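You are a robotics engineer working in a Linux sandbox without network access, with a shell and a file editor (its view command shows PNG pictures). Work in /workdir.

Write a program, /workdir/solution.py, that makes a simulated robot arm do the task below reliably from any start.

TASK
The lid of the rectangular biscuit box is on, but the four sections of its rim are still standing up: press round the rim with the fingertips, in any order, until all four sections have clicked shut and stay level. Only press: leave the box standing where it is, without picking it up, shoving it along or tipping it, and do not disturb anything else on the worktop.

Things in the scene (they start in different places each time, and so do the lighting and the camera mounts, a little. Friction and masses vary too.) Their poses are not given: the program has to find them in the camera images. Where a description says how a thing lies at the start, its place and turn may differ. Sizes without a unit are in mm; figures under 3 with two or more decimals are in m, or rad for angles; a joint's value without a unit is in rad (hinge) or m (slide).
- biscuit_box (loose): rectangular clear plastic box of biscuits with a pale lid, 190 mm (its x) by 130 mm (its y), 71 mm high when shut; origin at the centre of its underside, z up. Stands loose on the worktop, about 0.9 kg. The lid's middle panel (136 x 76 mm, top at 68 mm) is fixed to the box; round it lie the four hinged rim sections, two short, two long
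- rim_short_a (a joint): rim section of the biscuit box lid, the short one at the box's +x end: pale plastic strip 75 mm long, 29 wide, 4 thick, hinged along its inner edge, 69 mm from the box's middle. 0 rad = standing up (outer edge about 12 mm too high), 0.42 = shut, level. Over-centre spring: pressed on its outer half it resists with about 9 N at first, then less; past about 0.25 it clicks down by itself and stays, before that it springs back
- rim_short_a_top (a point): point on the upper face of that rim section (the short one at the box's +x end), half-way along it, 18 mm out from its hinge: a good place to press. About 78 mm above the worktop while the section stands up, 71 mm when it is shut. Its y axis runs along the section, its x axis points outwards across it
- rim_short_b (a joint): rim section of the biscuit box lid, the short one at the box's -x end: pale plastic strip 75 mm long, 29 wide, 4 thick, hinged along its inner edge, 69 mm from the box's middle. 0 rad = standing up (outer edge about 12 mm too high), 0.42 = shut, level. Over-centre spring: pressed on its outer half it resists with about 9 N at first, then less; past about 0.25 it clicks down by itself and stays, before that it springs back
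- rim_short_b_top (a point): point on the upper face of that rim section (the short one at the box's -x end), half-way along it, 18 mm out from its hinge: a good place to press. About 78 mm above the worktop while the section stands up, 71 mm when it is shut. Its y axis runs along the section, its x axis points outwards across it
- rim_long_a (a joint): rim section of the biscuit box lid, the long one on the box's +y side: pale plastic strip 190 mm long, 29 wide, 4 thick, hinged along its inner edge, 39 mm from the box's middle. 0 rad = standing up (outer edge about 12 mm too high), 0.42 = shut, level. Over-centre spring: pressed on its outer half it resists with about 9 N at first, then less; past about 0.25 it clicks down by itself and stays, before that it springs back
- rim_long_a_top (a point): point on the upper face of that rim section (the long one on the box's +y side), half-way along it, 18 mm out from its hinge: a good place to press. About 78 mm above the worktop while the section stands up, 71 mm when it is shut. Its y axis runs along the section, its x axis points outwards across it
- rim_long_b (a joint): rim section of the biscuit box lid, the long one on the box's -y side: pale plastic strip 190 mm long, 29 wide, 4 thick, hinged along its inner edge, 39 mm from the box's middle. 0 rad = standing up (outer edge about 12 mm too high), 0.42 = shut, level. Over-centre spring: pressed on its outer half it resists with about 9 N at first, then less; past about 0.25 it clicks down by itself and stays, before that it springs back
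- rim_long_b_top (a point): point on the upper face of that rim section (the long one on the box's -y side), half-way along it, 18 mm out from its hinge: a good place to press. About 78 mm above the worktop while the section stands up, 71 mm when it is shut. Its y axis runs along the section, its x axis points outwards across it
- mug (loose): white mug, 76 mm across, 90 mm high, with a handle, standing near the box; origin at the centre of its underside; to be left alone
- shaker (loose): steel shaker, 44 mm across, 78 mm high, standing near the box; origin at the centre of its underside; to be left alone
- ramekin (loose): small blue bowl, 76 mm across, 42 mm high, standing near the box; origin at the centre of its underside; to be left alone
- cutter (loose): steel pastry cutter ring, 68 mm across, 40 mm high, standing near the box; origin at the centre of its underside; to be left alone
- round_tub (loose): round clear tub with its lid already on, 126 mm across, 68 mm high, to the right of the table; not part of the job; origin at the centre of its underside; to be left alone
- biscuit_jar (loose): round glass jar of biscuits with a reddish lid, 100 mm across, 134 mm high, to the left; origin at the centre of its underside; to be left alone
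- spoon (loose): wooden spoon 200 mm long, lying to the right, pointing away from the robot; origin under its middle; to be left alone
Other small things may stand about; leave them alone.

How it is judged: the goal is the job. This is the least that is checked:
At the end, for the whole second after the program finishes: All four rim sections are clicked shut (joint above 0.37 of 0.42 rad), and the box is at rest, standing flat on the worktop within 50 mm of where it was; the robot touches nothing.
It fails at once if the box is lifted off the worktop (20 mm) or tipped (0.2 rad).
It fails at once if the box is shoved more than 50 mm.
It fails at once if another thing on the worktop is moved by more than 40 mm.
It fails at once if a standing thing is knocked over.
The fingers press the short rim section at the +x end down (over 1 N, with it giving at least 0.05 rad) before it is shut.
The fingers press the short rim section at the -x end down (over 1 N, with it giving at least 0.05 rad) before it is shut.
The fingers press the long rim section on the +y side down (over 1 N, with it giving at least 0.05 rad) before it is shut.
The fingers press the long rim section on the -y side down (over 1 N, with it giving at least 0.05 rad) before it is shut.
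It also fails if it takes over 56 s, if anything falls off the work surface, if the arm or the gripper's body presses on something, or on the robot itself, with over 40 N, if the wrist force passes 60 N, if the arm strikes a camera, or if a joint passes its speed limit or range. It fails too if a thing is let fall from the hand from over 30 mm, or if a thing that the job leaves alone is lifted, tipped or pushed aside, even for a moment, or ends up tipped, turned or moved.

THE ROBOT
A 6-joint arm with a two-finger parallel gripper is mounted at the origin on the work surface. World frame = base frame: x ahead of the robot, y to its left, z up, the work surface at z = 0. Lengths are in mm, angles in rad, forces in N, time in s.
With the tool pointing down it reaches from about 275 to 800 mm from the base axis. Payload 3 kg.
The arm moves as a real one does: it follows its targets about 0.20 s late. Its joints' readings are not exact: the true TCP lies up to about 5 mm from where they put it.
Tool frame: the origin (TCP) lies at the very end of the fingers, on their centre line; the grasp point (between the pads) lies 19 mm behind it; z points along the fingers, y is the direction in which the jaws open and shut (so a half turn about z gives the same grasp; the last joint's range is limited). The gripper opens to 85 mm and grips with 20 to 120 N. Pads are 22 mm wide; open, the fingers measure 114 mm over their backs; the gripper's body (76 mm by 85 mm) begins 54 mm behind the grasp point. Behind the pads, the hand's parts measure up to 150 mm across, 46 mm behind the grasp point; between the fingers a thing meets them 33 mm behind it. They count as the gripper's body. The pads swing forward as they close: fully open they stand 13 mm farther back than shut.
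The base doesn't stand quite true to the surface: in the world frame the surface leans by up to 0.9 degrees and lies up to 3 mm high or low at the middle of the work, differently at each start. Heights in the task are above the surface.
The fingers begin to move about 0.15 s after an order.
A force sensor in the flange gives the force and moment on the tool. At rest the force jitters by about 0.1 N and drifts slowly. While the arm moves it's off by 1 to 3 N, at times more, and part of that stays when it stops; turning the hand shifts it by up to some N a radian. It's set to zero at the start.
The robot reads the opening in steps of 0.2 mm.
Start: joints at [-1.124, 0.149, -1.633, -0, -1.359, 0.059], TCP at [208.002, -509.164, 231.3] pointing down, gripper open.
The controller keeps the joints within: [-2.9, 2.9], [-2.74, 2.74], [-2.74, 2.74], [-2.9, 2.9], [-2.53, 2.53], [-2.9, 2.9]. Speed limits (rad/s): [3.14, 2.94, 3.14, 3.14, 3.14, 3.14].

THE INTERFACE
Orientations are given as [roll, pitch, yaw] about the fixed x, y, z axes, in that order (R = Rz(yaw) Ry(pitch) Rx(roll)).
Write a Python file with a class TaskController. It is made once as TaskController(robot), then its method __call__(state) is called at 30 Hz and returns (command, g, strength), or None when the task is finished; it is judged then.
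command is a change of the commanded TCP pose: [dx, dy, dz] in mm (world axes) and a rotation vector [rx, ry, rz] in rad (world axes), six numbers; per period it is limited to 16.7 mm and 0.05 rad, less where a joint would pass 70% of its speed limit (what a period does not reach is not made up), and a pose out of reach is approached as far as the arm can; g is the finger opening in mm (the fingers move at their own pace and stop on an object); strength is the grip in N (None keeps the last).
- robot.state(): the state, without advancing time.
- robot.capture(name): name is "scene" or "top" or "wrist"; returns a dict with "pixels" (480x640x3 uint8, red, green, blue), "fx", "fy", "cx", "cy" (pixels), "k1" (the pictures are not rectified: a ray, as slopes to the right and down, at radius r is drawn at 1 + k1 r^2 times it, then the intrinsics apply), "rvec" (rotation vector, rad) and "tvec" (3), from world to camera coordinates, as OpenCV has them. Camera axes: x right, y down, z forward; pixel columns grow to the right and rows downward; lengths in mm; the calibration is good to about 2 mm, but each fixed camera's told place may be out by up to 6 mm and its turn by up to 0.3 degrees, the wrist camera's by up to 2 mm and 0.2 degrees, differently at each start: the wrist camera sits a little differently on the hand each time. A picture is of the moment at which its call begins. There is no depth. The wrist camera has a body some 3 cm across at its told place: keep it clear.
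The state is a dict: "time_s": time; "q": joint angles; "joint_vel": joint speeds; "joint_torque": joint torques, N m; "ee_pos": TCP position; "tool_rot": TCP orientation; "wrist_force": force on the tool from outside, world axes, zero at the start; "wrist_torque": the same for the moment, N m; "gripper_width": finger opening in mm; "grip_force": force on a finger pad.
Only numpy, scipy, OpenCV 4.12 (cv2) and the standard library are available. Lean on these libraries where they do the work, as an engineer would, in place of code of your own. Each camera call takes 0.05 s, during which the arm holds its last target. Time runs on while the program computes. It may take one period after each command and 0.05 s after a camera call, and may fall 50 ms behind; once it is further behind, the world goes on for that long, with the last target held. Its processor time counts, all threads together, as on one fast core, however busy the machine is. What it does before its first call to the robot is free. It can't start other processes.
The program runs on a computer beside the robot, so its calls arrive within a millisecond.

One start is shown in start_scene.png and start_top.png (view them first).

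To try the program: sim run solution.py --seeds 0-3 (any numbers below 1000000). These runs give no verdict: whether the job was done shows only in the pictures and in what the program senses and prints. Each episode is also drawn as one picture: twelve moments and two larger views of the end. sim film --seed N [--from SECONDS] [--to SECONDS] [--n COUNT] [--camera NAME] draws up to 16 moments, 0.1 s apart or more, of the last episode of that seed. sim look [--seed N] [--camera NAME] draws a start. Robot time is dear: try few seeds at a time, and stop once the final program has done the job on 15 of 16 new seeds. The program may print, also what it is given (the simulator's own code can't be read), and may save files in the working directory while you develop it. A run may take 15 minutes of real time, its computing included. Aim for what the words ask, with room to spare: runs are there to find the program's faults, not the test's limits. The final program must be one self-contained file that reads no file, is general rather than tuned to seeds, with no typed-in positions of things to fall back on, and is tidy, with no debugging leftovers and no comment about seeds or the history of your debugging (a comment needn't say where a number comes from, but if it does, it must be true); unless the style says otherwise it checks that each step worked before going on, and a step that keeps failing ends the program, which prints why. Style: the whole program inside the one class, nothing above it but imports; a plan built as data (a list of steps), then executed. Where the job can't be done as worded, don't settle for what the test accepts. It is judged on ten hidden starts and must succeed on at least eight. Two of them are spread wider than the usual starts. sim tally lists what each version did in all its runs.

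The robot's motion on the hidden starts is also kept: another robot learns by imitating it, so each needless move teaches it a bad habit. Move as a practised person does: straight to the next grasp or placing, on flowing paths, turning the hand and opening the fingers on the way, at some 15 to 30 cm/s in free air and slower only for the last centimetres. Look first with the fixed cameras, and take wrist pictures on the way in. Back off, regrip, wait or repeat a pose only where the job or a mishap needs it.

View /workdir/start_scene.png

View /workdir/start_top.png

```bash
cd /workdir; ls -la; sim --help; sim run --help; sim look --help; sim film --help; nproc; python3 -c "import cv2,scipy;print(cv2.__version__,scipy.__version__)"
```

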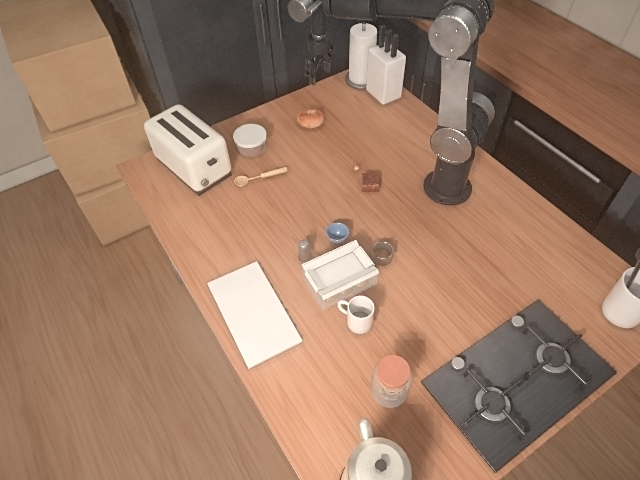

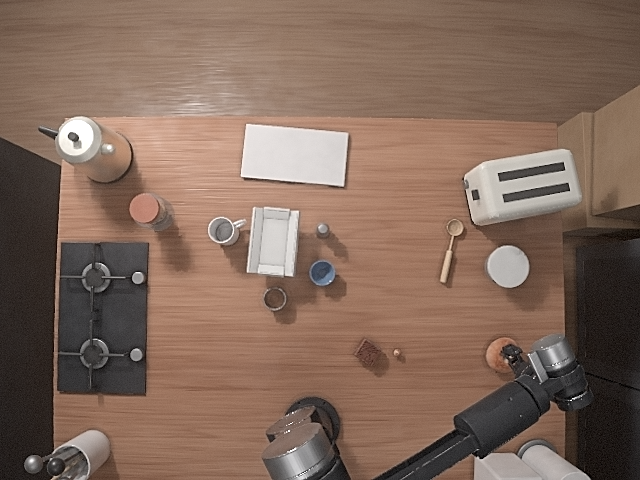

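```text
total 844
drwxr-xr-x  3 agent agent   4096 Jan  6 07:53 .
drwxr-xr-x 23 root  root    4096 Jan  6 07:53 ..
drwxr-xr-x  2 agent agent   4096 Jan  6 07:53 pics
-rw-r--r--  1 agent agent 416883 Jan  1  1970 start_scene.png
-rw-r--r--  1 agent agent 434068 Jan  1  1970 start_top.png
usage: sim [-h] {run,look,film,tally} ...

positional arguments:
  {run,look,film,tally}

options:
  -h, --help            show this help message and exit
usage: sim run [-h] [--seeds SEEDS] [--film] program

positional arguments:
  program

options:
  -h, --help     show this help message and exit
  --seeds SEEDS
  --film
usage: sim look [-h] [--seed SEED] [--camera CAMERA]

options:
  -h, --help       show this help message and exit
  --seed SEED
  --camera CAMERA
usage: sim film [-h] [--seed SEED] [--from START] [--to STOP] [--n N]
                [--camera CAMERA]

options:
  -h, --help       show this help message and exit
  --seed SEED
  --from START
  --to STOP
  --n N
  --camera CAMERA
4
4.12.0 1.16.1
```

```bash
cd /workdir; for s in 1 2 3 4 5 6; do sim look --seed $s --camera top; done; sim look --seed 1 --camera wrist; ls pics; sim tally
```

```text
picture: /workdir/pics/look_1.png
picture: /workdir/pics/look_2.png
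picture: /workdir/pics/look_3.png
picture: /workdir/pics/look_4.png
picture: /workdir/pics/look_5.png
picture: /workdir/pics/look_6.png
picture: /workdir/pics/look_7.png
look_1.png
look_2.png
look_3.png
look_4.png
look_5.png
look_6.png
look_7.png
no runs yet
```

```bash
cd /workdir; python3 -c "
import cv2,numpy as np
I=[cv2.imread(f'pics/look_{i}.png') for i in range(1,8)]
print([i.shape for i in I])
cv2.imwrite('m.png',np.vstack([np.hstack(I[:3]),np.hstack(I[3:6])]))"
```

View /workdir/m.png

View /workdir/pics/look_7.png

```text
[(480, 640, 3), (480, 640, 3), (480, 640, 3), (480, 640, 3), (480, 640, 3), (480, 640, 3), (480, 640, 3)]
```

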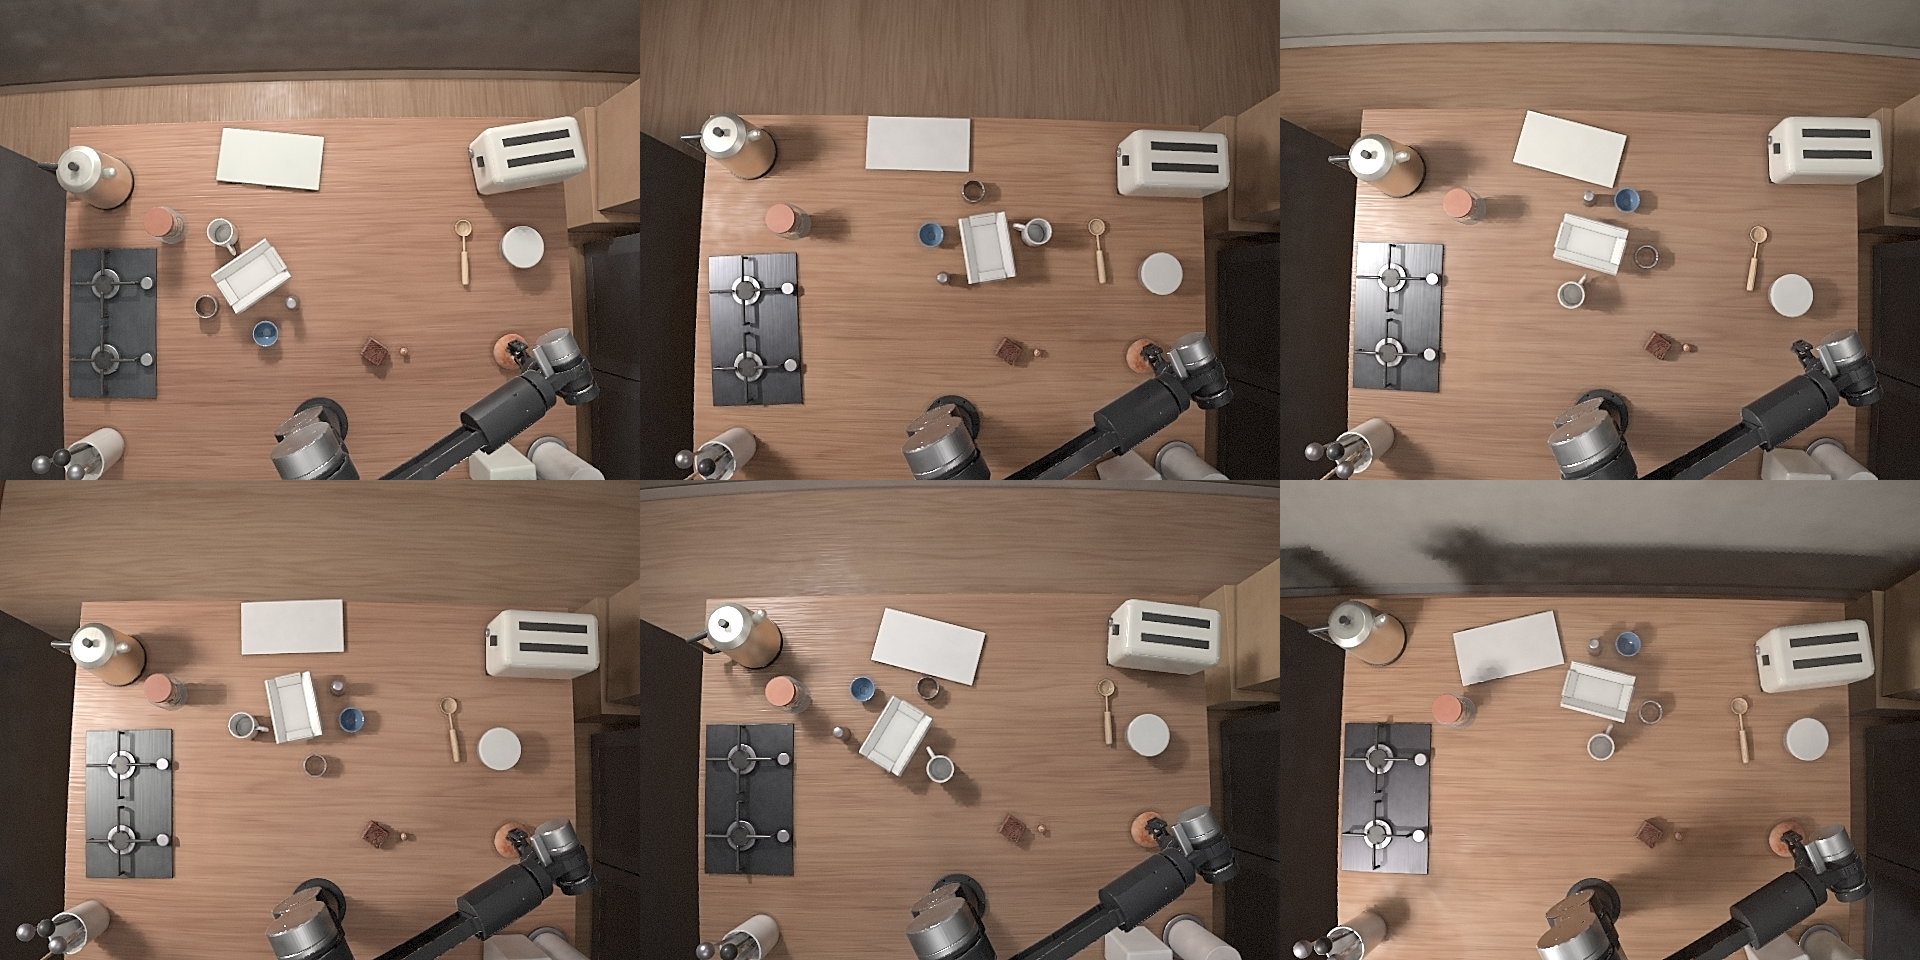

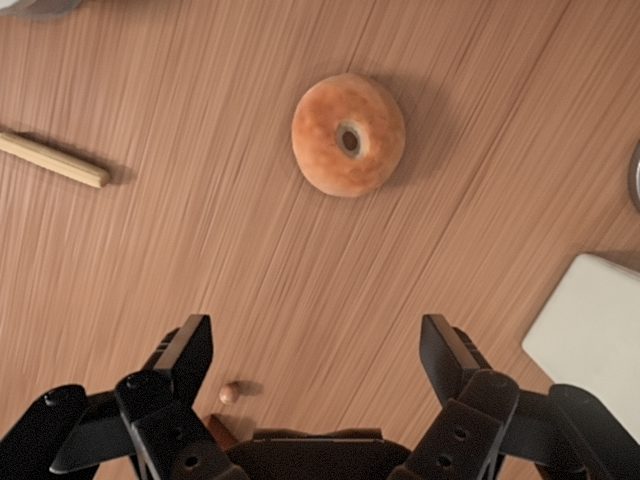

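```bash
cd /workdir; mkdir -p data; cat > grab.py <<'E'
import numpy as np, pickle, time
class TaskController:
    def __init__(s, robot):
        d={n:robot.capture(n) for n in ("top","scene","wrist")}
        d['state']=robot.state()
        tag=int(d['top']['pixels'].astype(np.int64).sum()%10**7)
        pickle.dump(d,open(f'/workdir/data/s_{time.time():.2f}_{tag}.pkl','wb'))
        for n in ("top","scene","wrist"): print(n,{k:np.round(v,3).tolist() for k,v in d[n].items() if k!='pixels'})
        print(d['state'])
    def __call__(s,st): return None
E
time sim run grab.py --seeds 0-11 | head -60; ls data
```

```text
seed 0: ran (1.45 s)
  peaks (forces smoothed over 0.04 s; joint_speed as a share of its limit): {'wrist_N': 0.02, 'joint_speed': 0.0}
  printed:
    top {'fx': 463.893, 'fy': 463.893, 'cx': 324.077, 'cy': 245.2, 'k1': -0.096, 'rvec': [2.169, -2.185, 0.081], 'tvec': [-26.749, 541.665, 1360.747]}
    scene {'fx': 507.188, 'fy': 507.188, 'cx': 323.533, 'cy': 240.612, 'k1': -0.003, 'rvec': [0.745, 2.734, -0.88], 'tvec': [451.551, -161.838, 1820.877]}
    wrist {'fx': 357.311, 'fy': 357.311, 'cx': 314.35, 'cy': 245.616, 'k1': 0.003, 'rvec': [-0.588, 2.988, 0.469], 'tvec': [0.737, 484.031, 547.133]}
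    {'time_s': 0.15, 'q': array([-1.12409632e+00,  1.49601010e-01, -1.63354691e+00,  7.83238060e-05,
           -1.35950116e+00,  5.89009684e-02]), 'joint_vel': array([-3.34695611e-04, -1.20173112e-04,  3.23735968e-04,  9.85817034e-06,
           -1.02773975e-03, -5.98739809e-05]), 'joint_torque': array([-4.99074228e-02, -2.49409483e+01,  2.02160867e+01, -7.20179137e-01,
            2.08508678e-02, -2.91327259e-02]), 'ee_pos': array([ 207.91391726, -508.91834896,  230.75146729]), 'tool_rot': array([-3.14157841e+00,  1.05910773e-03, -1.18301375e+00]), 'wrist_force': array([-0.03219157,  0.08987384, -0.07689535]), 'wrist_torque': array([ 0.0025294 , -0.00885894,  0.00370532]), 'grip_force': 0.0, 'gripper_width': 85.434}
seed 1: ran (1.45 s)
  peaks (forces smoothed over 0.04 s; joint_speed as a share of its limit): {'wrist_N': 0.02, 'joint_speed': 0.0}
  printed:
    top {'fx': 463.893, 'fy': 463.893, 'cx': 324.077, 'cy': 245.2, 'k1': -0.096, 'rvec': [2.159, -2.204, 0.082], 'tvec': [-4.389, 537.609, 1382.286]}
    scene {'fx': 507.188, 'fy': 507.188, 'cx': 323.533, 'cy': 240.612, 'k1': -0.003, 'rvec': [0.764, 2.713, -0.891], 'tvec': [448.694, -179.876, 1785.862]}
    wrist {'fx': 357.311, 'fy': 357.311, 'cx': 314.35, 'cy': 245.616, 'k1': 0.003, 'rvec': [-0.588, 2.988, 0.469], 'tvec': [0.736, 484.032, 547.131]}
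    {'time_s': 0.15, 'q': array([-1.12411043e+00,  1.49601888e-01, -1.63354818e+00,  8.31817320e-05,
           -1.35950090e+00,  5.89006890e-02]), 'joint_vel': array([-2.69762619e-04,  6.78115434e-04, -4.43018039e-04,  2.54774340e-05,
            4.53522301e-04, -7.20409330e-04]), 'joint_torque': array([ 2.48926186e-01, -3.56581729e+01,  2.02059992e+01, -7.58072382e-01,
            1.73942909e-02, -1.49495523e-03]), 'ee_pos': array([ 207.90786519, -508.92013288,  230.75012442]), 'tool_rot': array([-3.14157378e+00,  1.06125902e-03, -1.18302859e+00]), 'wrist_force': array([ 0.08825337, -0.00899685,  0.00722547]), 'wrist_torque': array([ 0.01056412, -0.00292722,  0.00937885]), 'grip_force': 0.0, 'gripper_width': 85.434}
seed 2: ran (1.45 s)
  peaks (forces smoothed over 0.04 s; joint_speed as a share of its limit): {'wrist_N': 0.02, 'joint_speed': 0.0}
  printed:
    top {'fx': 463.893, 'fy': 463.893, 'cx': 324.077, 'cy': 245.2, 'k1': -0.096, 'rvec': [2.198, -2.165, 0.109], 'tvec': [-38.326, 543.543, 1379.799]}
    scene {'fx': 507.188, 'fy': 507.188, 'cx': 323.533, 'cy': 240.612, 'k1': -0.003, 'rvec': [0.786, 2.731, -0.901], 'tvec': [471.158, -179.996, 1813.585]}
    wrist {'fx': 357.311, 'fy': 357.311, 'cx': 314.35, 'cy': 245.616, 'k1': 0.003, 'rvec': [-0.588, 2.988, 0.469], 'tvec': [0.741, 484.031, 547.131]}
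    {'time_s': 0.15, 'q': array([-1.12408712e+00,  1.49601848e-01, -1.63354441e+00,  7.89712915e-05,
           -1.35950697e+00,  5.88938533e-02]), 'joint_vel': array([-6.61630693e-04,  2.38090967e-04,  5.54479865e-04, -6.03081989e-05,
            3.81189778e-04, -5.64406678e-04]), 'joint_torque': array([ -0.22226495, -24.8916269 ,  20.27793963,  -0.73155726,
            -0.02625502,  -0.02815199]), 'ee_pos': array([ 207.91842011, -508.91559475,  230.75221343]), 'tool_rot': array([-3.14157802e+00,  1.06327784e-03, -1.18299757e+00]), 'wrist_force': array([-0.07418246,  0.02954966,  0.04566468]), 'wrist_torque': array([0.00172477, 0.01413319, 0.00171553]), 'grip_force': 0.0, 'gripper_width': 85.434}
seed 3: ran (1.45 s)
  peaks (forces smoothed over 0.04 s; joint_speed as a share of its limit): {'wrist_N': 0.02, 'joint_speed': 0.0}
  printed:
    top {'fx': 463.893, 'fy': 463.893, 'cx': 324.077, 'cy': 245.2, 'k1': -0.096, 'rvec': [2.203, -2.153, 0.068], 'tvec': [-17.504, 519.354, 1386.004]}
    scene {'fx': 507.188, 'fy': 507.188, 'cx': 323.533, 'cy': 240.612, 'k1': -0.003, 'rvec': [0.779, 2.742, -0.897], 'tvec': [475.404, -176.405, 1800.221]}
    wrist {'fx': 357.311, 'fy': 357.311, 'cx': 314.35, 'cy': 245.616, 'k1': 0.003, 'rvec': [-0.588, 2.988, 0.469], 'tvec': [0.74, 484.034, 547.131]}
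    {'time_s': 0.15, 'q': array([-1.12408702e+00,  1.49609240e-01, -1.63354313e+00,  8.43874996e-05,
           -1.35949364e+00,  5.89004752e-02]), 'joint_vel': array([ 8.00134143e-05, -1.16622559e-04,  5.69516410e-04, -1.18493262e-04,
           -3.97453411e-04,  1.79181084e-04]), 'joint_torque': array([-3.52470565e-01, -3.58834649e+01,  2.01067861e+01, -6.86111738e-01,
            2.21271839e-02,  4.73668080e-02]), 'ee_pos': array([ 207.92186927, -508.91876684,  230.74851609]), 'tool_rot': array([-3.14157231e+00,  1.05638109e-03, -1.18300523e+00]), 'wrist_force': array([ 0.04190991, -0.05124515, -0.09940403]), 'wrist_torque': array([ 0.00518862,  0.00869635, -0.0074888 ]), 'grip_force': 0.0, 'gripper_width': 85.434}
seed 4: ran (1.45 s)
  peaks (forces smoothed over 0.04 s; joint_speed as a share of its limit): {'wrist_N': 0.02, 'joint_speed': 0.0}
  printed:
    top {'fx': 463.893, 'fy': 463.893, 'cx': 324.077, 'cy': 245.2, 'k1': -0.096, 'rvec': [2.186, -2.161, 0.079], 'tvec': [-17.174, 542.746, 1385.423]}
    scene {'fx': 507.188, 'fy': 507.188, 'cx': 323.533, 'cy': 240.612, 'k1': -0.003, 'rvec': [0.789, 2.7, -0.917], 'tvec': [431.968, -172.167, 1834.169]}
    wrist {'fx': 357.311, 'fy': 357.311, 'cx': 314.35, 'cy': 245.616, 'k1': 0.003, 'rvec': [-0.588, 2.988, 0.469], 'tvec': [0.737, 484.032, 547.131]}
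    {'time_s': 0.15, 'q': array([-1.12410709e+00,  1.49605699e-01, -1.63354884e+00,  7.80565145e-05,
           -1.35949839e+00,  5.88972625e-02]), 'joint_vel': array([ 1.55005888e-04, -1.83881750e-04, -1.06847049e-03,  5.66739071e-05,
            6.30755408e-04, -1.40126842e-04]), 'joint_torque': array([  0.22708194, -25.18071491,  26.18350061,  -0.71912858,
             0.05376904,  -0.05469312]), 'ee_pos': array([ 207.90828655, -508.92046638,  230.74795955]), 'tool_rot': array([-3.14157889e+00,  1.06292105e-03, -1.18302075e+00]), 'wrist_force': array([ 0.10204578, -0.0448918 ,  0.14605764]), 'wrist_torque': array([-0.00944174, -0.00166246, -0.00086578]), 'grip_force': 0.0, 'gripper_width': 85.434}
seed 5: ran (1.45 s)
  peaks (forces smoothed over 0.04 s; joint_speed as a share of its limit): {'wrist_N': 0.04, 'joint_speed': 0.0}
  printed:
    top {'fx': 463.893, 'fy': 463.893, 'cx': 324.077, 'cy': 245.2, 'k1': -0.096, 'rvec': [2.166, -2.201, 0.086], 'tvec': [-19.347, 529.243, 1372.031]}
    scene {'fx': 507.188, 'fy': 507.188, 'cx': 323.533, 'cy': 240.612, 'k1': -0.003, 'rvec': [0.7, 2.744, -0.883], 'tvec': [488.538, -141.82, 1797.93]}
    wrist {'fx': 357.311, 'fy': 357.311, 'cx': 314.35, 'cy': 245.616, 'k1': 0.003, 'rvec': [-0.588, 2.988, 0.469], 'tvec': [0.739, 484.031, 547.132]}
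    {'time_s': 0.15, 'q': array([-1.12409167e+00,  1.49597717e-01, -1.63354656e+00,  8.32999259e-05,
           -1.35950501e+00,  5.88996861e-02]), 'joint_vel': array([ 2.17848958e-05,  3.44376163e-04,  3.17064571e-04,  2.72778125e-04,
           -4.41411538e-04,  2.86483611e-05]), 'joint_torque': array([-1.78669388e-01, -2.48783628e+01,  2.02130088e+01, -6.94891402e-01,
            2.32690885e-02, -5.47443331e-02]), 'ee_pos': array([ 207.91726745, -508.91584909,  230.75320436]), 'tool_rot': array([-3.14157357e+00,  1.05959781e-03, -1.18300886e+00]), 'wrist_force': array([-0.1544058 , -0.16532157,  0.13526803]), 'wrist_torque': array([-0.00038241, -0.003926  ,  0.00530434]), 'grip_force': 0.0, 'gripper_width': 85.434}
s_1799222079.01_5609374.pkl
s_1799222079.02_7128729.pkl
s_1799222079.08_2731300.pkl
s_1799222080.11_9058797.pkl
s_1799222083.05_2455569.pkl
s_1799222083.16_3506284.pkl
s_1799222083.22_7266806.pkl

real	0m8.679s
user	0m0.029s
sys	0m0.012s
```

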